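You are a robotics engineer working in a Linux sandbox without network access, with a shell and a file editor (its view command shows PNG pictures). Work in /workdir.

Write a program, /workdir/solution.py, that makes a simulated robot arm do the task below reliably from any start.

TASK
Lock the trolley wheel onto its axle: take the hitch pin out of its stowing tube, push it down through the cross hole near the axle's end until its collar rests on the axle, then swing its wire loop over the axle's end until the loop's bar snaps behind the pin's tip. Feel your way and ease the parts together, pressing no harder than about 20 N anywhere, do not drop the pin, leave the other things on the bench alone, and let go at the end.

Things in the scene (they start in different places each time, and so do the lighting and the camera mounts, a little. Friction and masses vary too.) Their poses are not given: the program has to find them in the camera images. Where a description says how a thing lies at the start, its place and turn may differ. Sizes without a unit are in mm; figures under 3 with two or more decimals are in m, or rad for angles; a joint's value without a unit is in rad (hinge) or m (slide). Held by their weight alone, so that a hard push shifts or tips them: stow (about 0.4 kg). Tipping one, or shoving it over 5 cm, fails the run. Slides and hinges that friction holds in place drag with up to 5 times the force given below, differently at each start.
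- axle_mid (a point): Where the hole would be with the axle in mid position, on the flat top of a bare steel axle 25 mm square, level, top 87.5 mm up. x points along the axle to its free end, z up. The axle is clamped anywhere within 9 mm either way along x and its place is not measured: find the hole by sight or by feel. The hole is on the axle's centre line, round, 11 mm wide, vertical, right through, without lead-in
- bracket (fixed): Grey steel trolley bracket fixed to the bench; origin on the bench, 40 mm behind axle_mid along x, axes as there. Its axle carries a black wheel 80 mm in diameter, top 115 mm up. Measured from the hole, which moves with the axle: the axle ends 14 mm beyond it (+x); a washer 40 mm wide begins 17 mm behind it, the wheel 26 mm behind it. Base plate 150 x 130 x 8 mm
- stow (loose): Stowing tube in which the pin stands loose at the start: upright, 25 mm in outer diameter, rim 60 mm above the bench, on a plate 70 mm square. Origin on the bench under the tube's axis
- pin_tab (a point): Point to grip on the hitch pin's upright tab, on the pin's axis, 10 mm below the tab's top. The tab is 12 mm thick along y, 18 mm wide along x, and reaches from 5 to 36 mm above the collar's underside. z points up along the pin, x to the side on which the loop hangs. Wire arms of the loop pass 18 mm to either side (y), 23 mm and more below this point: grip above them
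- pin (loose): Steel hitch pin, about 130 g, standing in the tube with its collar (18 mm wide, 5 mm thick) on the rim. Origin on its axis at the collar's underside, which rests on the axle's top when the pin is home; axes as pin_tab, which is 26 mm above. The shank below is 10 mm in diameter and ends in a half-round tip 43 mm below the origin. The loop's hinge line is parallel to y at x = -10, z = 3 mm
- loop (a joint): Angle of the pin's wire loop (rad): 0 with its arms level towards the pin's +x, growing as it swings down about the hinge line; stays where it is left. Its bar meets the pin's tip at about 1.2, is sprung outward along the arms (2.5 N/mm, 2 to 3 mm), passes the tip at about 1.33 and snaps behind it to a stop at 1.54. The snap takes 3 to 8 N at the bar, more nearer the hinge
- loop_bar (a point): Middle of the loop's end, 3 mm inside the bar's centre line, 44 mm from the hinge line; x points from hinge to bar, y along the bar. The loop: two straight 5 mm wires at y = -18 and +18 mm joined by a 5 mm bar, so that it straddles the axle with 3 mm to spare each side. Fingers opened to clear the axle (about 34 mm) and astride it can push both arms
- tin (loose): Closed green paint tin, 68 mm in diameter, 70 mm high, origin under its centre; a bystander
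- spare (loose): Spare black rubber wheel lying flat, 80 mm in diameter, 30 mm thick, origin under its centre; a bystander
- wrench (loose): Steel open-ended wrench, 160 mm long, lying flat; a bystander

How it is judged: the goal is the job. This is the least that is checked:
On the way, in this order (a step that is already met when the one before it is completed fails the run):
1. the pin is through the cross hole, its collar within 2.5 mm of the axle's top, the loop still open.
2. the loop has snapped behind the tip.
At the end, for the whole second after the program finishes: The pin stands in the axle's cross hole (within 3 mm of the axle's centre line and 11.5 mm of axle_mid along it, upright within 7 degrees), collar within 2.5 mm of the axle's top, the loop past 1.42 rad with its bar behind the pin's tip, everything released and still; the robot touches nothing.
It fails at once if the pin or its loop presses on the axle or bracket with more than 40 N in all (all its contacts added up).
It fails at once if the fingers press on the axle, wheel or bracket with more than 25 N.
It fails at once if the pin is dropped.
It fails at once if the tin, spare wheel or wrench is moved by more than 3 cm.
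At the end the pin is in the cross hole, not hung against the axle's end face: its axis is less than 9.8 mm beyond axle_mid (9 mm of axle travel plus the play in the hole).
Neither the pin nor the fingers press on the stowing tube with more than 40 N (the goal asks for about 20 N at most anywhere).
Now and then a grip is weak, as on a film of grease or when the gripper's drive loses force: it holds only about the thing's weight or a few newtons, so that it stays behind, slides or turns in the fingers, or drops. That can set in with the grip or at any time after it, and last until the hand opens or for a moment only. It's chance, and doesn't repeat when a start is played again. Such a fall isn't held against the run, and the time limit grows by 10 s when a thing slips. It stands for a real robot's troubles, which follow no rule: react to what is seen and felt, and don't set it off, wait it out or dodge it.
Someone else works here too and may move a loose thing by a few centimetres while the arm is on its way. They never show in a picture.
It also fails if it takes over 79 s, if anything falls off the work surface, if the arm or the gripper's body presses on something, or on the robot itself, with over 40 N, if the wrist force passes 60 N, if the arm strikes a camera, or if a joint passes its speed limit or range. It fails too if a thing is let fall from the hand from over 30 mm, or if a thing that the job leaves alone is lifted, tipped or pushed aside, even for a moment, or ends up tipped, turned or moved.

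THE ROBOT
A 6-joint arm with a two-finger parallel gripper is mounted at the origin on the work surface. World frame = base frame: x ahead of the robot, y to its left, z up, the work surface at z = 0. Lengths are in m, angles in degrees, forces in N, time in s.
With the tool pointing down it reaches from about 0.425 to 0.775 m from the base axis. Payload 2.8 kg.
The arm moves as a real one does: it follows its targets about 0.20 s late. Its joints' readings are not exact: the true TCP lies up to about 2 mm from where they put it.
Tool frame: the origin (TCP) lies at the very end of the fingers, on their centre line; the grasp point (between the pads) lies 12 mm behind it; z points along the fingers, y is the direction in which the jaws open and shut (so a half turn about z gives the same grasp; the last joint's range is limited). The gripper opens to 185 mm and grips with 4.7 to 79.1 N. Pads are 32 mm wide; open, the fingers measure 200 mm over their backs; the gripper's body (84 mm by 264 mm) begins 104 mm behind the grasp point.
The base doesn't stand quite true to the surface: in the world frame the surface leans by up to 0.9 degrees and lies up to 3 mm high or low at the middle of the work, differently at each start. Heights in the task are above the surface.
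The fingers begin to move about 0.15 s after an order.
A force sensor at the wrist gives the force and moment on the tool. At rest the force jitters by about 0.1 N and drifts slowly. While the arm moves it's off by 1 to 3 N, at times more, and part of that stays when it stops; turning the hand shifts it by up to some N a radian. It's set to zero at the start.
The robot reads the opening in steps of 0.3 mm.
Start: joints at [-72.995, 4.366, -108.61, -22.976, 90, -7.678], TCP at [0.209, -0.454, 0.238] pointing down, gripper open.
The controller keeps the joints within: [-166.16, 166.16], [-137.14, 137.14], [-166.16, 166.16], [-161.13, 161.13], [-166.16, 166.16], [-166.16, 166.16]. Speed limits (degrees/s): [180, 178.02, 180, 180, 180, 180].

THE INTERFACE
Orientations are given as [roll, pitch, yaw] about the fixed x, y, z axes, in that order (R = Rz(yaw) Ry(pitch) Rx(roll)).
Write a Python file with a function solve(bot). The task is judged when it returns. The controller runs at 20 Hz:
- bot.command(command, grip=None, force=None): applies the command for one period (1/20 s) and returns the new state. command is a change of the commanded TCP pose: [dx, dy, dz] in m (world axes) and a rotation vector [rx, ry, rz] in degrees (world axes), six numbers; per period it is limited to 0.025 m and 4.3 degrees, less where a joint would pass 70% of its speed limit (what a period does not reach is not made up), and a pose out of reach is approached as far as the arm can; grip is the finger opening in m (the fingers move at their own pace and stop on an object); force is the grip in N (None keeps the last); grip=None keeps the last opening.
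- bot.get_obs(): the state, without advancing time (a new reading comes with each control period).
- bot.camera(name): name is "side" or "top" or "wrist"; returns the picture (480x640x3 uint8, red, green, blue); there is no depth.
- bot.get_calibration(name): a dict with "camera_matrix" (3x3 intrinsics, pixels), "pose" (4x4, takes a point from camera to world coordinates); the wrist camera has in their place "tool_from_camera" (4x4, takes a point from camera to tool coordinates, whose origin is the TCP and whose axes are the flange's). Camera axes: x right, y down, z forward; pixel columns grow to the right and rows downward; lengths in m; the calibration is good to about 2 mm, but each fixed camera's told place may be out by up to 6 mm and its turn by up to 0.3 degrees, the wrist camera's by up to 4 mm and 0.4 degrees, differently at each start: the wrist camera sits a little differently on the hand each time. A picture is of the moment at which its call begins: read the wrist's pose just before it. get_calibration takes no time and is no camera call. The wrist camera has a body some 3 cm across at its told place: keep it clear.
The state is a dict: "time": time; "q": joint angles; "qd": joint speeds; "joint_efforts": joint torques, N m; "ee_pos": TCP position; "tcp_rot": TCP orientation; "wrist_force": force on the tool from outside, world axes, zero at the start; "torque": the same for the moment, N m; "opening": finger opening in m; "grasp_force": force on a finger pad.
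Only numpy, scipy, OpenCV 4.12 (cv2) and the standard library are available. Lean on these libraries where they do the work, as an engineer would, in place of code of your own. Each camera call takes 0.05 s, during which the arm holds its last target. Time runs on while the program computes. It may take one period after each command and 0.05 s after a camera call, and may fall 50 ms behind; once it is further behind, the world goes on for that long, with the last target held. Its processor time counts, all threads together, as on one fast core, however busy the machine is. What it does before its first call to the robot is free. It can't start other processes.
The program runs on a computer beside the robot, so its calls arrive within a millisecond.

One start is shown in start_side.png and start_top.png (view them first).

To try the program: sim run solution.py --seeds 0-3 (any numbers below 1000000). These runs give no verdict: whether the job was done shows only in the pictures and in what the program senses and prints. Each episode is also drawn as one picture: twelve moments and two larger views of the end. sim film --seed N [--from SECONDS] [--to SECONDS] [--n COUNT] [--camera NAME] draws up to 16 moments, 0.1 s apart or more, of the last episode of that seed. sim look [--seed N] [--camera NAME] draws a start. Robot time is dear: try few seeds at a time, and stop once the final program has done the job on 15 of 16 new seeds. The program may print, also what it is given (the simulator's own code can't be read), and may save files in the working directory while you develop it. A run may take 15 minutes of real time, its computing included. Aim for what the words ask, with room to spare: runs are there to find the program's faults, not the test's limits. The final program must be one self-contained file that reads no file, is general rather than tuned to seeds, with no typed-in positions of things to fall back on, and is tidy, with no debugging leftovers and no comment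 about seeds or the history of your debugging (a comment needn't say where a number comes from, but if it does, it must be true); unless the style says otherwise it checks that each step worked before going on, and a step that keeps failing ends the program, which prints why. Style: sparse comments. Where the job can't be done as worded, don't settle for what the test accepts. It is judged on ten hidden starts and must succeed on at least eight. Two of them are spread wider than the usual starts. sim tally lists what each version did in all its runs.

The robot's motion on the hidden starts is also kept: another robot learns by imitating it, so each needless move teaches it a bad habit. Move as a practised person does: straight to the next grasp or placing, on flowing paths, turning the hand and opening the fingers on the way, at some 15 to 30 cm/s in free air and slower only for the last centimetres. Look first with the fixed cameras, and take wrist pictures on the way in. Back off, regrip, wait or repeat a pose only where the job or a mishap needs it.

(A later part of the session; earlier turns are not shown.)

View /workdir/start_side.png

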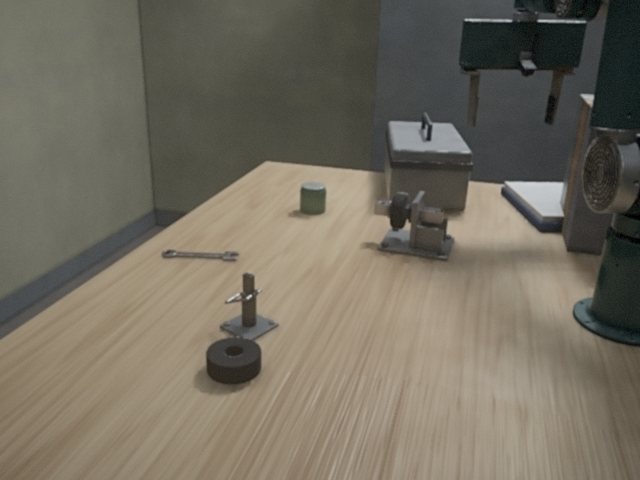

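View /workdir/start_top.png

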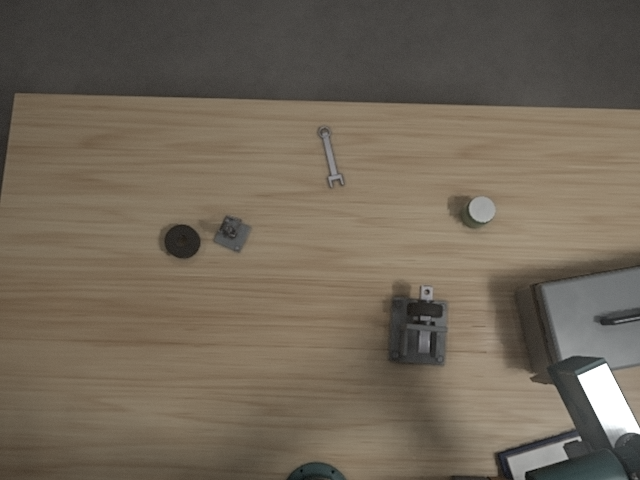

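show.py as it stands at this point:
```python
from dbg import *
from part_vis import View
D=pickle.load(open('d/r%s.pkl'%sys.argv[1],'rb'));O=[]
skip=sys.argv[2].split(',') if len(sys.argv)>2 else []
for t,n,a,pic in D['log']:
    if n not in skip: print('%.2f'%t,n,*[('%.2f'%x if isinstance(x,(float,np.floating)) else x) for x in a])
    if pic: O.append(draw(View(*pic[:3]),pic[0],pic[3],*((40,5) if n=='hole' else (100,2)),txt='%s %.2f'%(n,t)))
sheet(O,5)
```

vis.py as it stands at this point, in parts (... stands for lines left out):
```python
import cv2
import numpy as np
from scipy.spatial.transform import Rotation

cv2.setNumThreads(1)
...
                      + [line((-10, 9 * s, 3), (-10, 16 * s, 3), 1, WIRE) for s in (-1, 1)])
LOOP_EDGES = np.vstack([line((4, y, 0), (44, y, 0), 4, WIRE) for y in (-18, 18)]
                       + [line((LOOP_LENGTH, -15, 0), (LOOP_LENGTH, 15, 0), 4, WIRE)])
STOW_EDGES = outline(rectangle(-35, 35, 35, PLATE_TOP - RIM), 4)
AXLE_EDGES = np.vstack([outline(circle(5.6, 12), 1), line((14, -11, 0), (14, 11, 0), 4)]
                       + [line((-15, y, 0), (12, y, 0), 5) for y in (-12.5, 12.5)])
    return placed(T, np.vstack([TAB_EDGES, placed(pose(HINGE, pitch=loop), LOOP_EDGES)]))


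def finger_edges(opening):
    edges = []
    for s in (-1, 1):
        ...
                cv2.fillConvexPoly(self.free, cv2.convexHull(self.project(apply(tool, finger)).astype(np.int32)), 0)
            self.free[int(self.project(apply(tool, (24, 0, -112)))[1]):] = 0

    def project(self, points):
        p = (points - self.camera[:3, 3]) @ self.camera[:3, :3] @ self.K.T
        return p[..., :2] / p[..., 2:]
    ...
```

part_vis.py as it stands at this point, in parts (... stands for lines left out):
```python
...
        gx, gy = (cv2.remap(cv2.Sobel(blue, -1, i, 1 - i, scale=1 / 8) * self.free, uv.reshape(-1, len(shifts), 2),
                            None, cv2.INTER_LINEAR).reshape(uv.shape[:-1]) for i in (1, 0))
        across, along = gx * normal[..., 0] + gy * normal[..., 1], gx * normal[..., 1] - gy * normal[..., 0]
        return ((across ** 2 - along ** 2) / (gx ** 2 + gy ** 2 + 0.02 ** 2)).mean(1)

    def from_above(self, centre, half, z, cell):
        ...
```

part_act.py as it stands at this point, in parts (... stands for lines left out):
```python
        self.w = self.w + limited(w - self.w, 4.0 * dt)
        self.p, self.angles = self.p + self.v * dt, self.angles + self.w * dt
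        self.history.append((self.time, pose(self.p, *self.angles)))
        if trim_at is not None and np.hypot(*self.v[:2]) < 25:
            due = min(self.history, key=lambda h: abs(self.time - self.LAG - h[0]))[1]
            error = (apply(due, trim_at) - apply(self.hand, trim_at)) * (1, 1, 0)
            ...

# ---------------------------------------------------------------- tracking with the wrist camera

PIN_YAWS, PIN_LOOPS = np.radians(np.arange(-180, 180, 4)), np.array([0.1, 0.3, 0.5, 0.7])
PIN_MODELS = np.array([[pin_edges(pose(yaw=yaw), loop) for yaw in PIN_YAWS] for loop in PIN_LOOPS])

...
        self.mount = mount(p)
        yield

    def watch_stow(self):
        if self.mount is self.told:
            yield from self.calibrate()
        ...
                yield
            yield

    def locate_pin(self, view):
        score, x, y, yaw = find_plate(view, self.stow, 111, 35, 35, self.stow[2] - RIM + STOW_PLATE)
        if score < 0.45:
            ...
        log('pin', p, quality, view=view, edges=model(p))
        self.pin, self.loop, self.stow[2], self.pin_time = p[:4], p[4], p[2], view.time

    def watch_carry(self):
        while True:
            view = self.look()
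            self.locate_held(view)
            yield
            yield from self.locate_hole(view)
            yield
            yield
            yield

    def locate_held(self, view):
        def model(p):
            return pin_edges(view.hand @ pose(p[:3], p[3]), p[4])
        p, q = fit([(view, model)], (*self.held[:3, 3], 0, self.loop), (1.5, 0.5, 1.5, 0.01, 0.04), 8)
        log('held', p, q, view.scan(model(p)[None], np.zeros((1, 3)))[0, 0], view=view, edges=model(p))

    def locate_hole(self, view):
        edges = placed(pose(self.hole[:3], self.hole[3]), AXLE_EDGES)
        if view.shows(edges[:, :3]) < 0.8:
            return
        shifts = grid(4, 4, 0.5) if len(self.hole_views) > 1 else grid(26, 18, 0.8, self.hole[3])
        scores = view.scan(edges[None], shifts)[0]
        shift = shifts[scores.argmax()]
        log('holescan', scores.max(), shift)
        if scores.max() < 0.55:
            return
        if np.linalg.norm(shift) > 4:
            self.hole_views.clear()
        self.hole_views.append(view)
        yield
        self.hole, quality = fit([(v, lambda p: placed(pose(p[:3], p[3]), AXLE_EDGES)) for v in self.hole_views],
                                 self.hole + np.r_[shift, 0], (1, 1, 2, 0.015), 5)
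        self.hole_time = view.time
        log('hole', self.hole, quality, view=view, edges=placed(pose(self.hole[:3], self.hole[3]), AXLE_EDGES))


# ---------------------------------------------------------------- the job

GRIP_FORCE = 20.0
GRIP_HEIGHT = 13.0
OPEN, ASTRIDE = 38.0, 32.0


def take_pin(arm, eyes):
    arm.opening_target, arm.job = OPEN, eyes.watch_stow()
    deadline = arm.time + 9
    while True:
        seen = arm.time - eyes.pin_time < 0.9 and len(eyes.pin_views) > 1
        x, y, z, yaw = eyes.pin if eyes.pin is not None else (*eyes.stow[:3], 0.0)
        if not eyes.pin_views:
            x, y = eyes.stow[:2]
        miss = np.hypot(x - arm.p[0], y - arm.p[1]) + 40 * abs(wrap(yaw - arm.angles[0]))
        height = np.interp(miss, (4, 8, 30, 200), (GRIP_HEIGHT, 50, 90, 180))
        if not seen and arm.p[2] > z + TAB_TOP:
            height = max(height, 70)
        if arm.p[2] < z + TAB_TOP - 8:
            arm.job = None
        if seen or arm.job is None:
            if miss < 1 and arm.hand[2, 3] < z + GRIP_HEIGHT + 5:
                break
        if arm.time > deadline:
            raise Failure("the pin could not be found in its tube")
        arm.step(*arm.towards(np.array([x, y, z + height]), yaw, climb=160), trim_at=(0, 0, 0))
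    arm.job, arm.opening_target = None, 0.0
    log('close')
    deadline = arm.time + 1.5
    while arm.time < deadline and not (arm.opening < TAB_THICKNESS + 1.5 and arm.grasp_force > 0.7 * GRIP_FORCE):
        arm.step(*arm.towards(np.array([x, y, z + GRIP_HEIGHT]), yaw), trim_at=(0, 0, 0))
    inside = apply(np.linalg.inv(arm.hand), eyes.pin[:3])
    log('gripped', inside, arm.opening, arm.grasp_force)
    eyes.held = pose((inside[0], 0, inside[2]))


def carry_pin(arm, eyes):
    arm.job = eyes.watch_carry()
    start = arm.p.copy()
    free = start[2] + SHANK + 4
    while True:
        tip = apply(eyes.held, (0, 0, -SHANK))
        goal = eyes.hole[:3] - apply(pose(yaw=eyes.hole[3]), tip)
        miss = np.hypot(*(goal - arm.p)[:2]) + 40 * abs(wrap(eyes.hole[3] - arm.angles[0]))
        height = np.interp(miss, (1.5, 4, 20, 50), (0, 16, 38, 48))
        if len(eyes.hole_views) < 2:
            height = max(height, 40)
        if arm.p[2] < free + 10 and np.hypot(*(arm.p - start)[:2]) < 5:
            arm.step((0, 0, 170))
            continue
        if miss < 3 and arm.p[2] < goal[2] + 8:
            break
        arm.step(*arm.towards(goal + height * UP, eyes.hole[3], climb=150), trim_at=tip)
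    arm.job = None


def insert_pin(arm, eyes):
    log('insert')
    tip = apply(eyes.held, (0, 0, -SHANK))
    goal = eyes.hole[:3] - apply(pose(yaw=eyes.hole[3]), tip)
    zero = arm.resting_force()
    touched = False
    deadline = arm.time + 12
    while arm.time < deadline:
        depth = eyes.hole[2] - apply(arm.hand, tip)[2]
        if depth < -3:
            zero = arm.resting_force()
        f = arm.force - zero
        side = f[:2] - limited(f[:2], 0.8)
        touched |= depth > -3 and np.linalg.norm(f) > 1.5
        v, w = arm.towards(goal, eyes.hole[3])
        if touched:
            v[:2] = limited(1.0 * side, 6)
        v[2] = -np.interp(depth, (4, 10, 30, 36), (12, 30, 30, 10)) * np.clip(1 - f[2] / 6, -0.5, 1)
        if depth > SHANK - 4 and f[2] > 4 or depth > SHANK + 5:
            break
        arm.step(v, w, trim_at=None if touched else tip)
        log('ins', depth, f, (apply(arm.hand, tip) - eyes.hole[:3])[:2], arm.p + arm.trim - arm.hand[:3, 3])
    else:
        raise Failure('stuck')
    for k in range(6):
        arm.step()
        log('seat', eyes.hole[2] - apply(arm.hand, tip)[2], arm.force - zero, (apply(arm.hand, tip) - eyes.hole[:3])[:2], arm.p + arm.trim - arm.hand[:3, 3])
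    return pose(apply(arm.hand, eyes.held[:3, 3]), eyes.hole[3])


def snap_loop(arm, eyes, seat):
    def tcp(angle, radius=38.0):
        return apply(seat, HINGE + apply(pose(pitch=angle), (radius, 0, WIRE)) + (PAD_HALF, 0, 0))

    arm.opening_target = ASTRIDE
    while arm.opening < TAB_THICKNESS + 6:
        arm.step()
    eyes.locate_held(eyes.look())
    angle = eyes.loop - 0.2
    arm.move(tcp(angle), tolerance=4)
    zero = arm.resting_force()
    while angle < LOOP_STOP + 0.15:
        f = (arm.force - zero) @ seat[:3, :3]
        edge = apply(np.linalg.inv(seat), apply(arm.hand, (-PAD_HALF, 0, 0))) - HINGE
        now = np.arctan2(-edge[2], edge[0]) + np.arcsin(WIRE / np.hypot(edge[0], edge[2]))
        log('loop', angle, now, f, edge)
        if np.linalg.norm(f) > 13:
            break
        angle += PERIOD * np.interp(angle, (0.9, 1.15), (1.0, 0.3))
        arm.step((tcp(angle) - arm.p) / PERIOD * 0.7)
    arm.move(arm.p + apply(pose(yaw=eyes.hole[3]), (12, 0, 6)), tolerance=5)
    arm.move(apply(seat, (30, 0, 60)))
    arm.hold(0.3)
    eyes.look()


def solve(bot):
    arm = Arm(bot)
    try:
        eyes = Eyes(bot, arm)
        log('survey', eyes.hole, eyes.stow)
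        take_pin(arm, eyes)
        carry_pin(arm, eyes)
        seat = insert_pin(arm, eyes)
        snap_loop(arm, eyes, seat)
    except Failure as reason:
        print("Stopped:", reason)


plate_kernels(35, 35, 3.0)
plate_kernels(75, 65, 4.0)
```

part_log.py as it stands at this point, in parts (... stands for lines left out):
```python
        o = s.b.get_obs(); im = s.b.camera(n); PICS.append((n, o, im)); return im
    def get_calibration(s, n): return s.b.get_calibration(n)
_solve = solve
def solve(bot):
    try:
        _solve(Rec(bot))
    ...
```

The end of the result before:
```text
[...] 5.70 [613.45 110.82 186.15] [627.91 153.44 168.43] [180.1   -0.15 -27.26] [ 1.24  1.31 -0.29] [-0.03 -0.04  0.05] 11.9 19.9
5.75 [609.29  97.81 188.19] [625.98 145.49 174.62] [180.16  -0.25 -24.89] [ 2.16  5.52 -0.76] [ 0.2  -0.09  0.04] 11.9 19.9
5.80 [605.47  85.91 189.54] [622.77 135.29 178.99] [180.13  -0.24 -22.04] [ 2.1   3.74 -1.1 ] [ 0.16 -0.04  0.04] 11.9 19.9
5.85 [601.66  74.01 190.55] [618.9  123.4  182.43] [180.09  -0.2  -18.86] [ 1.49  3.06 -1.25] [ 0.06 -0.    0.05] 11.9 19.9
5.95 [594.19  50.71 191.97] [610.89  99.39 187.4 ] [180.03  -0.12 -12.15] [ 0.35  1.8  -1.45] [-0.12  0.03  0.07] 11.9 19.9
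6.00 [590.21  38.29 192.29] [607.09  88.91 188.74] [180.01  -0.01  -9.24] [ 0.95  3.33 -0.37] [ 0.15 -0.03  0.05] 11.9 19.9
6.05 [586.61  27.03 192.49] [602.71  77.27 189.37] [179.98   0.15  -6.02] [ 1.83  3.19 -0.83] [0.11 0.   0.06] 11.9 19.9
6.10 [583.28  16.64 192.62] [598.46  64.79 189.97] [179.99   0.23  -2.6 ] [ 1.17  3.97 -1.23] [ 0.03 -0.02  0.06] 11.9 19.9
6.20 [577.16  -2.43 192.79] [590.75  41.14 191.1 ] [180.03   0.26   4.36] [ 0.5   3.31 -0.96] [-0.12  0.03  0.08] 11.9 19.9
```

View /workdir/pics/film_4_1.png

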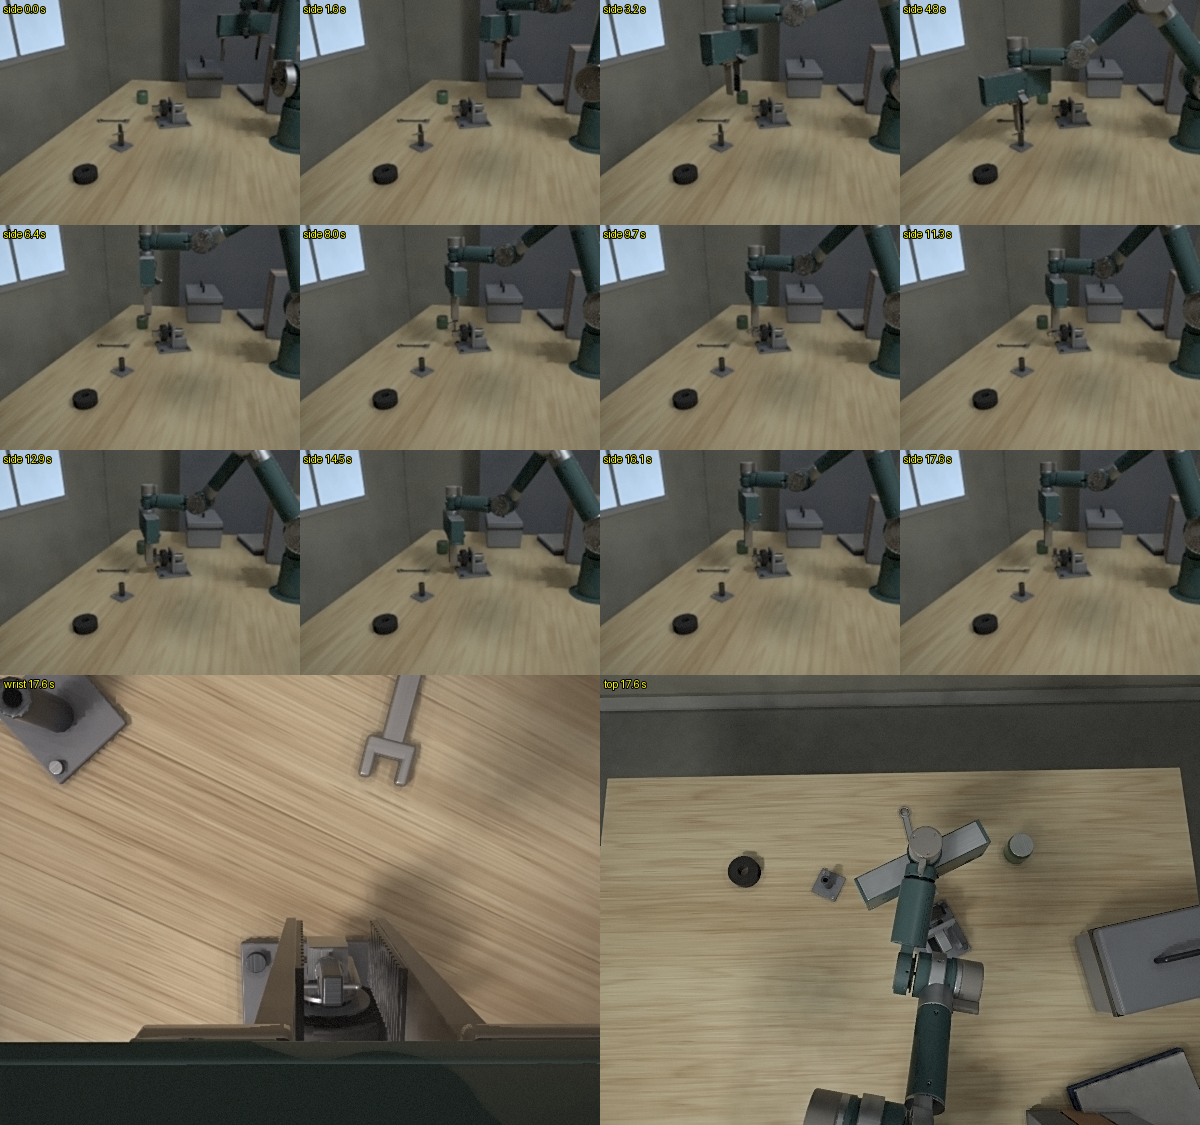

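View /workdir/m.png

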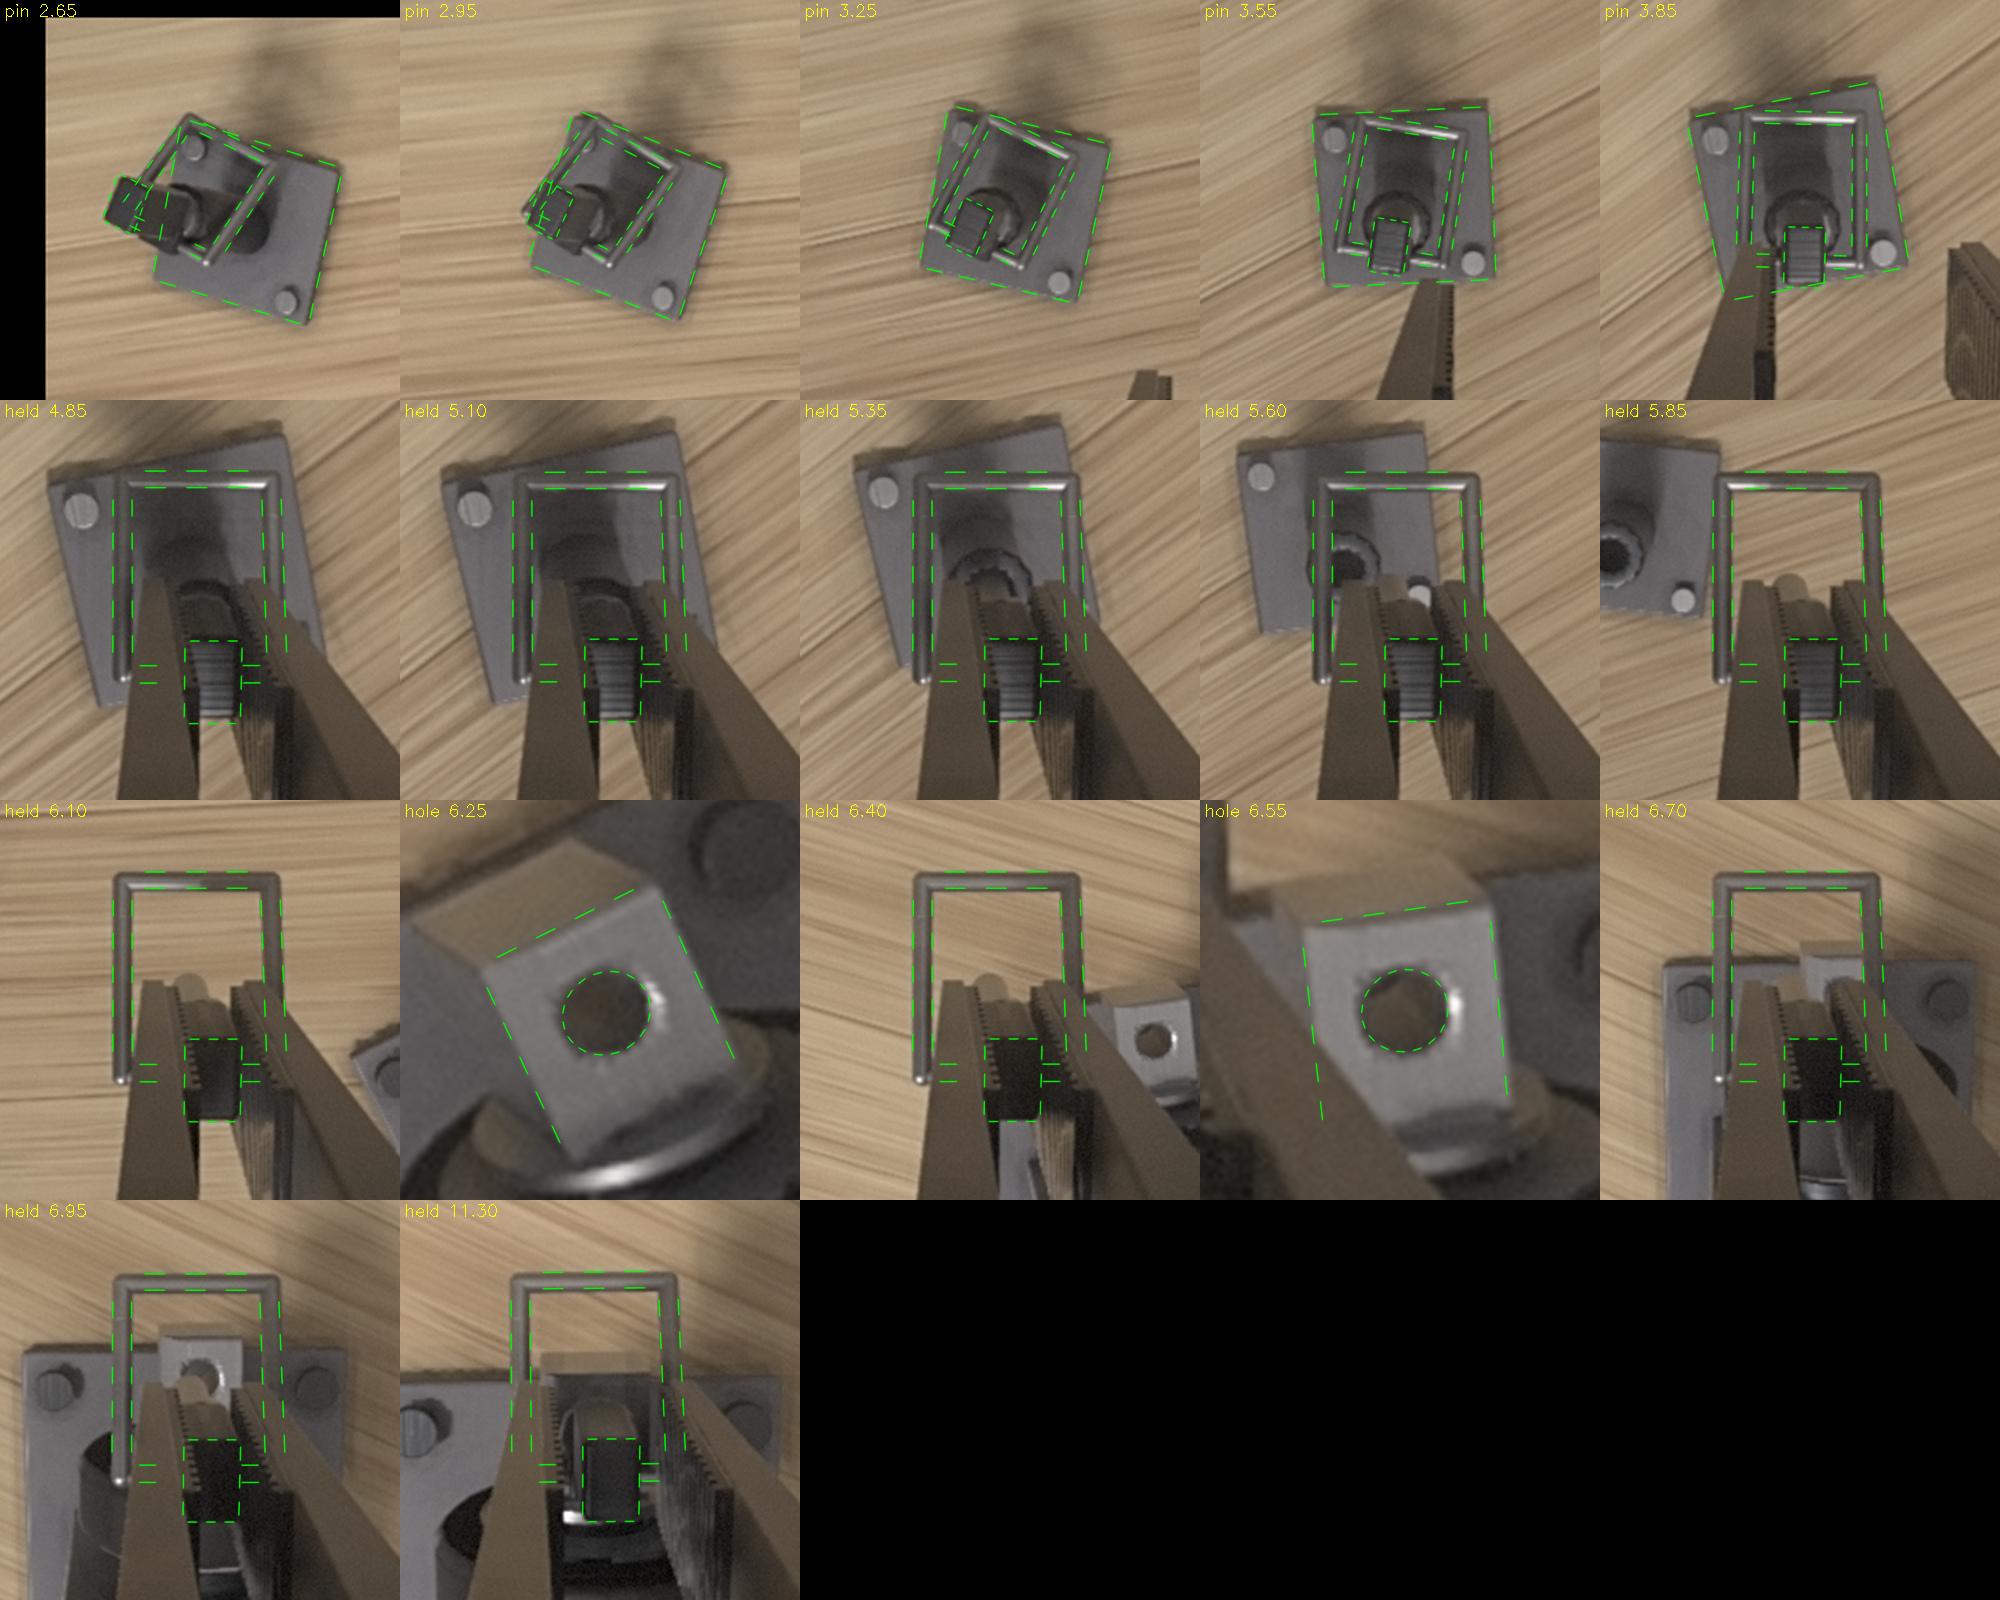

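```bash
cd /workdir; python3 - <<'E'
s=open('part_vis.py').read()
s=s.replace("from scipy.spatial.transform","from scipy.interpolate import CubicSpline\nfrom scipy.spatial.transform")
s=s.replace('''def finger_edges(''','''def held_edges(T, loop):
    """What the wrist camera sees of a pin between the fingers."""
    return placed(T, np.vstack([HELD_EDGES, placed(pose(HINGE, pitch=loop), LOOP_EDGES[:-4])]))


def finger_edges(''')
s=s.replace('''STOW_EDGES =''','''HELD_EDGES = np.vstack([line((-8.8, -5, TAB_TOP), (-8.8, 3, TAB_TOP), 2)] * 3
                       + [line((8.6, -5, TAB_TOP), (8.6, 3, TAB_TOP), 2)]
                       + [outline(circle(5.1, 10) + (0, 0, 5 - SHANK), 1)[[-2, -1, 0, 1]]] * 2)
STOW_EDGES =''')
s=s.replace('''    def project(self, points):''','''    def hide_pin(self, T, loop):
        body = np.vstack([circle(5.8, 8) + (0, 0, 5 - SHANK), circle(9.5, 8), rectangle(9, 6, TAB_TOP)])
        cv2.fillConvexPoly(self.free, cv2.convexHull(self.project(apply(T, body)).astype(np.int32)), 0)
        wire = apply(T @ pose(HINGE, pitch=loop), rectangle(LOOP_LENGTH / 2, 18, 0) + (LOOP_LENGTH / 2, 0, 0))
        cv2.polylines(self.free, [self.project(wire).astype(np.int32)], True, 0, 12)

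    def project(self, points):''')
s=s.replace('''        return ((across ** 2 - along ** 2) / (gx ** 2 + gy ** 2 + 0.02 ** 2)).mean(1)''','''        seen = ((gx != 0) | (gy != 0)).sum(1)
        return ((across ** 2 - along ** 2) / (gx ** 2 + gy ** 2 + 0.02 ** 2)).sum(1) / np.maximum(seen, 0.7 * a.shape[1])''')
open('part_vis.py','w').write(s)

s=open('part_act.py').read()
a=s.index("    def watch_stow(self):"); b=s.index("    def locate_pin(")
s=s[:a]+'''    def would_see(self, points):
        arm = self.arm
        return View(BLANK, self.K, arm.hand @ self.mount, arm.hand, arm.opening).shows(points)

    def pause(self, view):
        while self.arm.time < view.time + LOOK_INTERVAL - 1e-6:
            yield

    def watch_stow(self):
        if self.mount is self.told:
            yield from self.calibrate()
        while True:
            if self.would_see(self.stow[:3] + rectangle(40, 40, -30)) >= 0.75:
                view = self.look()
                yield from self.locate_pin(view)
                yield from self.pause(view)
            elif len(self.hole_views) < 3 and self.would_see(self.hole[:3] + rectangle(30, 30, 0)) == 1:
                view = self.look()
                yield from self.locate_hole(view)
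                yield from self.pause(view)
            else:
                yield

'''+s[b:]
a=s.index("    def watch_carry(self):"); b=s.index("def solve(bot)")
s=s[:a]+'''    def watch_carry(self):
        while True:
            view = self.look()
            yield from self.locate_held(view)
            view.hide_pin(view.hand @ self.held_pose(), self.loop)
            yield
            yield from self.locate_hole(view)
            yield from self.pause(view)

    def held_pose(self, p=None):
        x, y, z, pitch = self.held if p is None else p[:4]
        return pose((x, y, z), pitch=pitch)

    def locate_held(self, view):
        """Follows the pin in the fingers; a much better fit farther off means that it has slipped."""
        def model(p):
            return held_edges(view.hand @ self.held_pose(p), p[4])

        before = np.r_[self.held, self.loop]
        p, quality = fit([(view, model)], before, (0.7, 0.3, 0.5, 0.005, 0.03), 9)
        far, far_quality = fit([(view, model)], before, (2.5, 0.3, 4, 0.05, 0.03), 9)
        log('held', p, quality, far, far_quality, view.scan(model(p)[None], np.zeros((1, 3)))[0, 0], view=view, edges=model(p))
        p = far if far_quality > quality + 0.12 else (p + before) / 2
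        self.held, self.loop = p[:4], p[4]
        return
        yield

    def locate_hole(self, view):
        edges = placed(pose(self.hole[:3], self.hole[3]), AXLE_EDGES)
        known = len(self.hole_views) > 1
        if view.shows(edges[:, :3]) < (0.55 if known else 0.8):
            return
        shifts = grid(3, 3, 0.5) if known else grid(26, 18, 0.8, self.hole[3])
        scores = view.scan(edges[None], shifts)[0]
        shift = shifts[scores.argmax()]
        log('holescan', view.shows(edges[:, :3]), scores.max(), shift)
        if scores.max() < (0.45 if known else 0.58):
            return
        if np.linalg.norm(shift) > 4.5:
            self.hole_views.clear()
        self.hole_views.append(view)
        yield
        self.hole, quality = fit([(v, lambda p: placed(pose(p[:3], p[3]), AXLE_EDGES)) for v in self.hole_views],
                                 self.hole + np.r_[shift, 0], (1, 1, 2, 0.015), 5)
        self.hole_time = view.time
        log('hole', self.hole, quality, view=view, edges=placed(pose(self.hole[:3], self.hole[3]), AXLE_EDGES))


# ---------------------------------------------------------------- the job

GRIP_FORCE = 20.0
GRIP_HEIGHT = 13.0
OPEN, ASTRIDE = 38.0, 32.0
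PUSH_RADIUS = 39.0
LIFT_LEAD = 2.5


def take_pin(arm, eyes):
    arm.opening_target, arm.job = OPEN, eyes.watch_stow()
    deadline = arm.time + 9
    while True:
        seen = arm.time - eyes.pin_time < 1.0 and len(eyes.pin_views) > 1
        x, y, z, yaw = eyes.pin if eyes.pin is not None else (*eyes.stow[:3], 0.0)
        if not eyes.pin_views:
            x, y = eyes.stow[:2]
        miss = np.hypot(x - arm.p[0], y - arm.p[1]) + 40 * abs(wrap(yaw - arm.angles[0]))
        height = np.interp(miss, (4, 8, 30, 200), (GRIP_HEIGHT, 50, 90, 180))
        if not seen and arm.p[2] > z + TAB_TOP:
            height = max(height, 70)
        if arm.p[2] < z + TAB_TOP - 8:
            arm.job = None
        if seen or arm.job is None:
            if miss < 1 and arm.hand[2, 3] < z + GRIP_HEIGHT + 5:
                break
        if arm.time > deadline:
            raise Failure("the pin could not be found in its tube")
        arm.step(*arm.towards(np.array([x, y, z + height]), yaw, climb=160), trim_at=(0, 0, 0))
    arm.job, arm.opening_target = None, 0.0
    log('close')
    deadline = arm.time + 1.5
    while arm.time < deadline and not (arm.opening < TAB_THICKNESS + 1.5 and arm.grasp_force > 0.7 * GRIP_FORCE):
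        arm.step()
    inside = apply(np.linalg.inv(arm.hand), eyes.pin[:3])
    log('gripped', inside, arm.opening, arm.grasp_force)
    eyes.held = np.array([inside[0], 0, inside[2], 0])


def over_hole(eyes):
    """Hand position, yaw and pitch that put the upright pin's tip at the hole's mouth; the tip in the hand."""
    tip = apply(eyes.held_pose(), (0, 0, -SHANK))
    yaw, pitch = eyes.hole[3], -eyes.held[3]
    return eyes.hole[:3] - apply(pose(yaw=yaw, pitch=pitch), tip), yaw, pitch, tip


def carry_pin(arm, eyes):
    arm.job = eyes.watch_carry()
    # Joint friction pulls the hand towards the base as it starts to rise.
    top = arm.p + np.r_[limited(arm.p[:2], LIFT_LEAD), SHANK + 10]
    while arm.p[2] < top[2]:
        arm.step(np.r_[8 * (top - arm.p)[:2], np.interp(top[2] - arm.p[2], (20, 50), (150, 70))])
    while True:
        goal, yaw, pitch, tip = over_hole(eyes)
        miss = np.hypot(*(goal - arm.p)[:2]) + 40 * abs(wrap(yaw - arm.angles[0]))
        height = np.interp(miss, (1.5, 4, 20, 50), (0, 18, 42, 52))
        if len(eyes.hole_views) < 2:
            height = max(height, 45)
        if miss < 3 and arm.p[2] < goal[2] + 8:
            break
        arm.step(*arm.towards(goal + height * UP, yaw, pitch, climb=150), trim_at=tip)


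def insert_pin(arm, eyes):
    log('insert')
    zero = arm.resting_force()
    touched = False
    deadline = arm.time + 12
    while arm.time < deadline:
        goal, yaw, pitch, tip = over_hole(eyes)
        depth, lead = eyes.hole[2] - apply(arm.hand, tip)[2], goal[2] - arm.p[2]
        if depth < -4:
            zero = arm.resting_force()
        f = arm.force - zero
        touched |= depth > -4 and np.linalg.norm(f) > 1.5
        v, w = arm.towards(goal, yaw, pitch)
        if touched or depth > 8:
            slack = 0.8 if depth < 8 else 3.0
            v[:2] = limited(f[:2] - limited(f[:2], slack), 5)
        v[2] = -np.interp(lead, (-8, -3, 6, 14, 30, 40), (25, 10, 10, 45, 45, 5)) * np.clip(1 - f[2] / 7, -0.5, 1)
        log('ins', depth, lead, f, (apply(arm.hand, tip) - eyes.hole[:3])[:2], arm.p + arm.trim - arm.hand[:3, 3])
        if depth > SHANK - 5 and f[2] > 4 or depth > SHANK + 9:
            break
        arm.step(v, w, trim_at=None if touched or depth > 8 else tip)
    else:
        raise Failure('stuck')
    arm.job = None
    log('seat', depth, (apply(arm.hand, tip) - eyes.hole[:3])[:2], eyes.held)
    return pose(apply(arm.hand, eyes.held[:3]), eyes.hole[3])


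def snap_loop(arm, eyes, seat):
    heel = np.array([-PAD_HALF, 0, 0])
    arm.opening_target = ASTRIDE
    arm.step(25 * UP)
    while arm.opening < TAB_THICKNESS + 2:
        arm.step()
    angles = np.arange(0.3, LOOP_STOP + 0.3, 0.1)
    arc = [HINGE + apply(pose(pitch=a), (PUSH_RADIUS, 0, WIRE)) for a in angles]
    points = np.vstack([arm.p, apply(seat, np.array([(2, 0, 15), (19, 0, 8), *arc]) - heel)])
    knots = np.r_[0, np.cumsum(np.linalg.norm(np.diff(points, axis=0), axis=1))]
    path = CubicSpline(knots, points)
    s, zero = 0.0, None
    while s < knots[-1]:
        x, y, z = apply(np.linalg.inv(seat), apply(arm.hand, heel)) - HINGE
        angle = np.arctan2(-z, x) + np.arcsin(WIRE / max(np.hypot(x, z), WIRE))
        if zero is None or x < 22 and z > -10:
            zero = arm.resting_force()
        f = (arm.force - zero) @ seat[:3, :3]
        log('loop', np.interp(s, knots[3:], angles), angle, f, np.array([x, y, z]))
        if np.linalg.norm(f) > 16 or angle > 1.5 and f[0] > 4.5:
            break
        speed = np.interp(np.interp(s, knots[3:], angles), (0.7, 1.15, 1.4, 1.52), (85, 16, 16, 8))
        s += PERIOD * min(speed, 20 + 6 * s)
        arm.step((path(s) - arm.p) / PERIOD, trim_at=heel)
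    arm.move(arm.p + apply(pose(yaw=eyes.hole[3]), (14, 0, 4)), tolerance=7)
    arm.move(apply(seat, (24, 0, 60)))
    arm.hold(0.3)
    eyes.look()


'''+s[b:]
s=s.replace("PIN_YAWS, PIN_LOOPS =","LOOK_INTERVAL = 0.25\nBLANK = np.zeros((480, 640, 3), np.uint8)\nPIN_YAWS, PIN_LOOPS =")
s=s.replace("np.hypot(*self.v[:2]) < 25","np.hypot(*self.v[:2]) < 30")
open('part_act.py','w').write(s)
E
cat part_vis.py part_act.py part_log.py > dev.py; sim run dev.py --seeds 2-3 && python3 show.py 2 stow
```

```text
seed 2: ran (16.5 s)
  peaks (forces smoothed over 0.04 s; joint_speed as a share of its limit): {'wrist_N': 9.46, 'joint_speed': 0.37}
  printed:
    record 3
seed 3: ran (16.25 s)
  peaks (forces smoothed over 0.04 s; joint_speed as a share of its limit): {'wrist_N': 7.87, 'joint_speed': 0.52}
  printed:
    record 2
seed 2 drawn, picture: /workdir/pics/film_6_2.png
seed 3 drawn, picture: /workdir/pics/film_6_3.png
2 run
0.00 survey [ 551.11 -194.62   87.5     0.07] [531.    84.    60.    -0.79]
1.15 cal [ 0.92  0.05 -3.47  0.  ] 1.69
1.95 pin [527.51  88.35  59.9   -0.79   0.43  -0.74   0.14   0.06] 0.57
2.20 pin [528.67  87.64  58.    -0.84   0.34  -0.73   0.35   0.19] 0.56
2.45 pin [528.3   89.64  54.5   -0.87   0.24  -0.74   0.2    0.36] 0.55
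2.70 pin [528.8   88.55  56.03  -0.84   0.33  -0.73   0.41   0.15] 0.58
2.95 pin [528.77  88.39  56.35  -0.84   0.32  -0.74   0.54   0.11] 0.56
3.20 pin [528.79  88.54  55.34  -0.84   0.29  -0.74   0.63   0.21] 0.58
3.45 pin [528.74  87.87  56.71  -0.82   0.31  -0.74   0.61   0.33] 0.57
4.00 close
4.35 gripped [  1.41   0.79 -15.13] 11.86 19.89
4.40 held [  1.6   -0.   -15.3   -0.     0.32] 0.31 [ -0.12  -0.05 -17.87   0.02   0.31] 0.42 0.63
4.65 held [  1.    -0.   -15.26   0.     0.32] 0.39 [  1.51  -0.01 -16.7    0.02   0.31] 0.41 0.73
4.90 held [  1.2   -0.13 -15.24   0.     0.28] 0.43 [  1.5   -0.14 -14.75   0.01   0.3 ] 0.44 0.75
5.15 held [  1.41  -0.07 -15.5    0.     0.31] 0.58 [  0.78  -0.06 -18.75  -0.     0.3 ] 0.64 0.80
5.40 held [  1.42   0.11 -15.59   0.     0.31] 0.63 [  1.01  -0.01 -17.16  -0.     0.3 ] 0.64 0.89
5.65 held [  1.36   0.02 -15.67   0.     0.31] 0.70 [  1.17  -0.05 -16.7    0.01   0.3 ] 0.71 0.93
5.90 held [  1.33   0.02 -15.73   0.     0.31] 0.71 [  1.09  -0.05 -16.79   0.     0.3 ] 0.73 0.92
6.00 holescan 1.00 0.83 [3.18 6.23 0.  ]
6.05 hole [ 555.23 -188.73   87.51    0.07] 0.97
6.15 held [  1.42  -0.28 -15.73   0.     0.32] 0.71 [  1.29  -0.28 -16.04   0.     0.31] 0.71 0.76
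6.25 holescan 1.00 0.79 [ 0.43 -0.37  0.  ]
6.30 hole [ 555.11 -189.49   86.3     0.08] 0.85
6.40 held [  1.33  -0.26 -15.79   0.     0.31] 0.62 [  1.12  -0.31 -16.95  -0.     0.31] 0.62 0.69
6.50 holescan 0.57 0.72 [ 0. -1.  0.]
6.55 hole [ 554.48 -190.67   83.62    0.08] 0.76
6.65 held [  1.42  -0.38 -15.75   0.     0.32] 0.58 [  1.25  -0.38 -16.39  -0.     0.31] 0.58 0.69
6.75 holescan 0.87 0.72 [0.5 0.  0. ]
6.80 hole [ 553.6  -191.3    81.85    0.08] 0.71
6.90 held [  1.28  -0.11 -16.04   0.     0.32] 0.61 [  1.19  -0.13 -16.48   0.01   0.31] 0.62 0.85
6.90 insert
6.90 ins -21.37 -6.68 [ 0.08 -0.01 -0.63] [-0.05  5.47] [ -0.72  -4.11 -14.69]
7.00 holescan 0.57 0.61 [ 1.  -0.5  0. ]
7.00 ins -13.09 -4.58 [ 0.04 -0.07 -0.6 ] [-1.34  4.52] [ 0.29 -3.79 -8.51]
7.05 hole [ 553.3  -191.53   81.08    0.08] 0.68
7.05 ins -11.08 -4.60 [-0.    0.18 -0.17] [-1.4   4.37] [ 0.65 -3.61 -6.48]
7.10 ins -9.27 -3.86 [0.02 0.22 0.06] [-1.34  3.81] [ 0.6  -3.35 -5.41]
7.15 held [  1.36  -0.32 -16.     0.     0.32] 0.54 [  1.13  -0.33 -17.09  -0.     0.31] 0.55 0.78
7.15 ins -7.83 -3.19 [ 0.19  0.07 -0.08] [-1.23  3.23] [ 0.56 -3.09 -4.64]
7.25 holescan 0.57 0.63 [2. 0. 0.]
7.25 ins -5.85 -2.13 [ 0.02 -0.03  0.32] [-1.1   2.52] [ 0.56 -2.76 -3.72]
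7.30 hole [ 553.28 -191.5    81.49    0.09] 0.63
7.30 ins -4.73 -1.25 [-0.24 -0.03  0.21] [-1.04  2.29] [ 0.61 -2.73 -3.48]
7.35 ins -4.10 -0.77 [-0.41 -0.05  0.26] [-0.96  1.99] [ 0.62 -2.61 -3.33]
7.40 held [  1.33  -0.25 -16.08   0.     0.32] 0.54 [  1.03  -0.27 -17.2   -0.     0.31] 0.55 0.84
7.40 ins -3.37 -0.22 [-0.32 -0.03  0.09] [-0.92  1.76] [ 0.68 -2.53 -3.15]
7.50 ins -2.10 0.77 [ 0.04 -0.11  0.19] [-0.9   1.41] [ 0.85 -2.49 -2.87]
7.55 ins -1.58 1.25 [-0.1  -0.07  0.05] [-0.89  1.29] [ 0.94 -2.52 -2.83]
7.60 ins -1.11 1.75 [-0.23 -0.16  0.49] [-0.76  1.08] [ 0.93 -2.46 -2.86]
7.65 held [  1.26  -0.27 -16.27   0.     0.32] 0.55 [  1.05  -0.26 -17.16   0.     0.3 ] 0.56 0.82
7.65 ins -0.42 2.34 [-0.21 -0.19  0.41] [-0.72  0.93] [ 0.93 -2.45 -2.76]
7.75 ins 0.70 3.28 [-0.24 -0.03  0.2 ] [-0.58  0.67] [ 0.95 -2.37 -2.58]
7.80 ins 1.16 3.77 [-0.33 -0.4   0.3 ] [-0.5   0.57] [ 0.93 -2.35 -2.61]
7.85 ins 1.60 4.25 [-0.16 -0.36  0.51] [-0.37  0.4 ] [ 0.87 -2.26 -2.65]
7.90 held [  1.25  -0.11 -16.13   0.     0.31] 0.56 [  1.06  -0.47 -18.46  -0.04   0.34] 0.69 0.83
7.90 ins 4.31 7.06 [-0.21 -0.38  0.82] [1.37 0.2 ] [ 0.75 -2.2  -2.69]
8.00 ins 5.26 8.36 [ 0.16 -0.74  0.93] [ 1.53 -0.07] [ 1.27 -1.75 -3.03]
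8.05 ins 5.94 9.24 [ 1.54 -2.34  2.32] [ 1.39 -0.03] [ 1.47 -1.74 -3.24]
8.10 ins 7.09 10.05 [ 4.11 -1.36  1.81] [ 0.6  -0.22] [ 1.98 -1.58 -2.91]
8.15 held [  1.6   -0.53 -18.43  -0.04   0.34] 0.74 [  1.77  -0.49 -17.69  -0.04   0.34] 0.75 0.83
8.15 ins 8.05 11.07 [ 4.12 -0.24  1.08] [ 0.28 -0.59] [ 2.29 -1.23 -2.98]
8.25 ins 9.39 13.80 [3.07 1.35 0.94] [ 0.39 -0.94] [ 1.59 -0.97 -4.39]
8.30 ins 10.12 15.71 [2.64 1.25 1.61] [ 0.4  -0.93] [ 1.34 -1.03 -5.57]
8.35 ins 11.10 17.44 [2.86 0.96 1.35] [ 0.42 -0.91] [ 1.12 -1.11 -6.33]
8.40 held [  1.6   -0.47 -18.47  -0.04   0.33] 0.73 [  1.65  -0.5  -18.75  -0.03   0.34] 0.74 0.92
8.40 ins 12.52 19.27 [2.91 0.11 1.65] [ 0.43 -0.82] [ 1.04 -1.22 -6.75]
8.50 ins 16.11 22.71 [ 4.51 -1.17  1.17] [-0.62 -0.41] [ 1.69 -1.62 -6.6 ]
8.55 ins 17.37 24.58 [ 2.15 -0.33  0.94] [-0.48 -0.52] [ 1.57 -1.56 -7.21]
8.60 ins 18.52 26.53 [-0.39  0.1   0.18] [ 0.05 -0.92] [ 1.05 -1.23 -8.01]
8.65 held [  1.8   -0.41 -18.46  -0.04   0.32] 0.45 [  1.02  -0.39 -16.27   0.01   0.32] 0.67 0.58
8.65 ins 17.48 26.48 [-3.48  3.09  2.5 ] [-1.5  -1.28] [ 0.3  -1.01 -8.99]
8.75 ins 21.70 29.38 [-1.68  0.66 -0.06] [-1.7  -0.99] [ 0.33 -1.17 -7.67]
8.80 ins 23.32 31.63 [-5.98  2.3   2.16] [-1.34 -1.17] [ 0.13 -1.07 -8.3 ]
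8.85 ins 25.27 32.96 [-6.03  0.57  1.58] [-1.16 -1.02] [ 0.11 -1.26 -7.68]
8.90 held [  0.84  -0.48 -16.16   0.01   0.29] 0.54 [  1.89  -0.46 -18.37  -0.05   0.33] 0.58 0.67
8.90 ins 27.38 34.19 [-4.58 -1.86  0.81] [-1.23 -0.67] [ 0.28 -1.7  -6.81]
9.00 ins 30.92 36.68 [-3.62 -3.59  0.78] [-1.08 -0.4 ] [ 0.61 -2.02 -5.77]
9.05 ins 32.13 37.50 [-5.26 -2.94  1.29] [-0.81 -0.42] [ 0.55 -2.04 -5.37]
9.10 ins 33.40 38.11 [-4.9  -2.57  1.28] [-0.67 -0.44] [ 0.51 -2.06 -4.71]
9.15 held [  0.78  -0.51 -16.1    0.01   0.28] 0.51 [  1.72  -0.45 -18.04  -0.03   0.3 ] 0.64 0.71
9.15 ins 36.56 40.49 [-4.36 -2.85  1.05] [ 1.6  -0.21] [ 0.57 -2.14 -3.89]
9.25 ins 38.53 40.92 [-4.63 -3.03  1.34] [ 1.69 -0.09] [ 0.52 -2.32 -2.33]
9.30 ins 39.24 41.12 [-2.51 -3.53  1.18] [ 1.51 -0.  ] [ 0.59 -2.43 -1.82]
9.35 ins 39.91 41.33 [-0.42 -5.04  1.2 ] [1.23 0.1 ] [ 0.73 -2.54 -1.37]
9.40 held [  1.84  -0.54 -18.02  -0.03   0.3 ] 0.65 [  1.72  -0.51 -18.98  -0.04   0.3 ] 0.69 0.77
9.40 ins 40.33 41.53 [ 0.77 -5.96  1.41] [1.07 0.13] [ 0.77 -2.62 -1.15]
9.50 ins 40.83 41.93 [ 0.87 -1.32  0.79] [0.66 0.01] [ 0.76 -2.65 -1.07]
9.55 ins 41.12 42.15 [ 1.17 -0.55  0.55] [ 0.27 -0.27] [ 0.94 -2.36 -1.01]
9.60 ins 41.28 42.38 [1.37 0.24 0.67] [ 0.14 -0.55] [ 0.91 -2.09 -1.09]
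9.65 held [  2.01  -0.5  -18.09  -0.03   0.31] 0.63 [  1.72  -0.51 -19.29  -0.04   0.31] 0.67 0.61
9.65 ins 41.43 42.64 [1.34 0.62 0.57] [ 0.28 -0.73] [ 0.83 -1.92 -1.2 ]
9.75 ins 41.73 43.10 [1.64 0.82 0.9 ] [ 0.21 -0.83] [ 0.72 -1.88 -1.36]
9.80 ins 41.87 43.32 [1.52 0.81 0.83] [ 0.19 -0.83] [ 0.67 -1.91 -1.44]
9.85 ins 42.06 43.54 [1.66 0.79 0.84] [ 0.17 -0.83] [ 0.63 -1.93 -1.47]
9.90 held [  1.92  -0.44 -18.19  -0.03   0.31] 0.68 [  1.72  -0.44 -18.83  -0.04   0.3 ] 0.69 0.71
9.90 ins 42.30 43.83 [1.58 0.74 0.93] [ 0.23 -0.84] [ 0.59 -1.92 -1.52]
10.00 ins 42.74 44.26 [1.67 0.78 0.66] [ 0.18 -0.81] [ 0.56 -1.96 -1.51]
10.05 ins 42.92 44.48 [1.82 0.96 0.73] [ 0.17 -0.83] [ 0.55 -1.96 -1.56]
10.10 ins 43.12 44.71 [2.09 1.04 0.79] [ 0.14 -0.83] [ 0.55 -1.96 -1.58]
10.15 held [  1.87  -0.38 -18.12  -0.03   0.3 ] 0.66 [  1.76  -0.45 -18.84  -0.04   0.3 ] 0.67 0.70
10.15 ins 43.36 44.93 [1.95 0.92 0.77] [ 0.12 -0.79] [ 0.54 -1.96 -1.57]
10.25 ins 43.83 45.38 [2.47 0.76 0.75] [ 0.06 -0.76] [ 0.55 -1.99 -1.54]
10.30 ins 44.01 45.60 [2.78 0.63 1.08] [ 0.04 -0.72] [ 0.55 -2.02 -1.59]
10.35 ins 44.14 45.81 [1.39 1.41 5.16] [ 0.04 -0.75] [ 0.54 -2.   -1.67]
10.35 seat 44.14 [ 0.04 -0.75] [  1.89  -0.42 -18.12  -0.03]
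10.55 loop 0.30 -1.88 [-1.12 -1.59 -3.73] [-7.57 -0.06 15.61]
10.60 loop 0.30 -1.88 [-0.83 -1.37 -4.28] [-7.64 -0.02 15.54]
10.65 loop 0.30 -1.89 [-0.79 -0.83 -2.57] [-7.76  0.03 15.47]
10.70 loop 0.30 -1.89 [-0.13 -0.11 -0.13] [-7.72  0.03 15.33]
10.75 loop 0.30 -1.86 [-0.   -0.04 -0.08] [-7.12 -0.11 15.33]
10.80 loop 0.30 -1.79 [-0.32  0.05  0.31] [-6.   -0.19 15.32]
10.85 loop 0.30 -1.69 [0.11 0.07 0.09] [-4.38 -0.26 15.26]
10.90 loop 0.30 -1.56 [-0.38 -0.31  0.04] [-2.37 -0.32 15.05]
10.95 loop 0.30 -1.39 [-0.1   0.09 -0.06] [ 0.22 -0.38 14.76]
11.00 loop 0.30 -1.17 [ 0.4  -0.31  0.03] [ 3.38 -0.43 14.38]
11.05 loop 0.30 -0.94 [ 0.01 -0.01  0.41] [ 6.96 -0.48 13.86]
11.10 loop 0.30 -0.74 [ 0.15 -0.08  0.17] [10.79 -0.5  13.13]
11.15 loop 0.30 -0.56 [ 0.26 -0.14  0.02] [14.77 -0.39 12.17]
11.20 loop 0.30 -0.41 [0.15 0.52 0.33] [18.72 -0.31 10.87]
11.25 loop 0.30 -0.28 [-0.29  0.47  0.24] [22.64 -0.25  9.22]
11.30 loop 0.30 -0.17 [ 0.05 -0.25 -0.08] [26.41 -0.22  7.06]
11.35 loop 0.31 -0.06 [0.38 0.17 0.77] [29.61  0.01  4.2 ]
11.40 loop 0.42 0.06 [ 0.23  0.36 -0.73] [31.72  0.47  0.48]
11.45 loop 0.53 0.17 [ 0.02  0.24 -0.03] [33.48  0.69 -3.35]
11.50 loop 0.64 0.27 [-0.57  0.59 -0.28] [34.78  0.58 -6.89]
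11.55 loop 0.75 0.32 [-0.02 -0.69  0.96] [36.32 -0.25 -9.36]
11.60 loop 0.85 0.37 [ 0.73 -0.46  1.44] [ 37.13  -0.67 -11.76]
11.65 loop 0.93 0.46 [ 0.75 -0.82  1.12] [ 36.2   -0.15 -15.08]
11.70 loop 0.99 0.57 [ 0.63 -0.02  0.76] [ 34.09   0.94 -18.91]
11.75 loop 1.04 0.69 [ 0.84 -0.24 -0.22] [ 31.49   1.71 -22.5 ]
11.80 loop 1.09 0.79 [ 0.11 -0.07 -0.3 ] [ 28.9    1.98 -25.46]
11.85 loop 1.12 0.87 [ 0.67 -0.03 -0.3 ] [ 26.55   1.89 -27.73]
11.90 loop 1.14 0.94 [0.74 0.06 0.38] [ 24.55   1.61 -29.34]
11.95 loop 1.17 1.00 [0.91 0.47 0.17] [ 22.8    1.26 -30.59]
12.00 loop 1.19 1.05 [0.74 0.42 0.16] [ 21.21   0.9  -31.71]
12.05 loop 1.21 1.09 [0.48 0.05 0.15] [ 19.79   0.65 -32.69]
12.10 loop 1.23 1.13 [0.45 0.26 0.57] [ 18.5    0.41 -33.58]
12.15 loop 1.25 1.17 [0.53 0.4  0.54] [ 17.35   0.25 -34.38]
12.20 loop 1.27 1.20 [0.56 0.41 0.53] [ 16.23   0.12 -35.12]
12.25 loop 1.29 1.23 [1.78 0.76 1.17] [ 15.36   0.15 -35.78]
12.30 loop 1.31 1.25 [2.42 1.07 1.27] [ 14.56   0.18 -36.38]
12.35 loop 1.33 1.28 [3.59 0.99 0.64] [ 13.78   0.18 -36.77]
12.40 loop 1.35 1.29 [ 5.21  1.17 -0.07] [ 13.17   0.21 -36.85]
12.45 loop 1.37 1.30 [ 6.85  1.16 -1.78] [ 12.64   0.27 -36.78]
12.50 loop 1.39 1.32 [ 7.45  1.07 -2.83] [ 12.04   0.39 -36.83]
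12.55 loop 1.41 1.34 [ 4.7   0.76 -2.04] [ 11.18   0.42 -37.09]
12.60 loop 1.43 1.37 [ 1.79  0.62 -0.65] [ 10.04   0.37 -37.53]
12.65 loop 1.45 1.41 [-0.01 -0.24 -0.13] [  8.85   0.3  -37.93]
12.70 loop 1.47 1.43 [-0.    0.16 -0.21] [  7.86   0.07 -38.08]
12.75 loop 1.48 1.45 [ 0.3  -0.22 -0.11] [  7.14  -0.27 -37.98]
12.80 loop 1.49 1.46 [ 0.78  0.47 -0.27] [  6.59  -0.41 -37.86]
12.85 loop 1.51 1.48 [ 0.86  0.33 -0.69] [  6.13  -0.46 -37.78]
12.90 loop 1.52 1.49 [ 1.    0.53 -0.54] [  5.63  -0.62 -37.71]
12.95 loop 1.53 1.50 [ 1.08  0.25 -0.46] [  5.16  -0.72 -37.68]
13.00 loop 1.54 1.51 [ 0.9   0.29 -0.57] [  4.74  -0.7  -37.7 ]
13.05 loop 1.55 1.52 [ 0.95  0.19 -0.54] [  4.34  -0.71 -37.7 ]
13.10 loop 1.56 1.53 [ 0.83  0.04 -0.55] [  3.94  -0.66 -37.75]
13.15 loop 1.57 1.54 [ 1.25 -0.06 -0.7 ] [  3.52  -0.62 -37.82]
13.20 loop 1.58 1.55 [ 1.8   0.07 -0.25] [  3.29  -0.56 -37.73]
13.25 loop 1.59 1.55 [ 2.52 -0.09 -0.14] [  3.12  -0.51 -37.61]
13.30 loop 1.60 1.56 [ 3.27 -0.21 -0.01] [  2.94  -0.47 -37.45]
13.35 loop 1.61 1.56 [ 4.6  -0.45  0.24] [  2.75  -0.45 -37.31]
```

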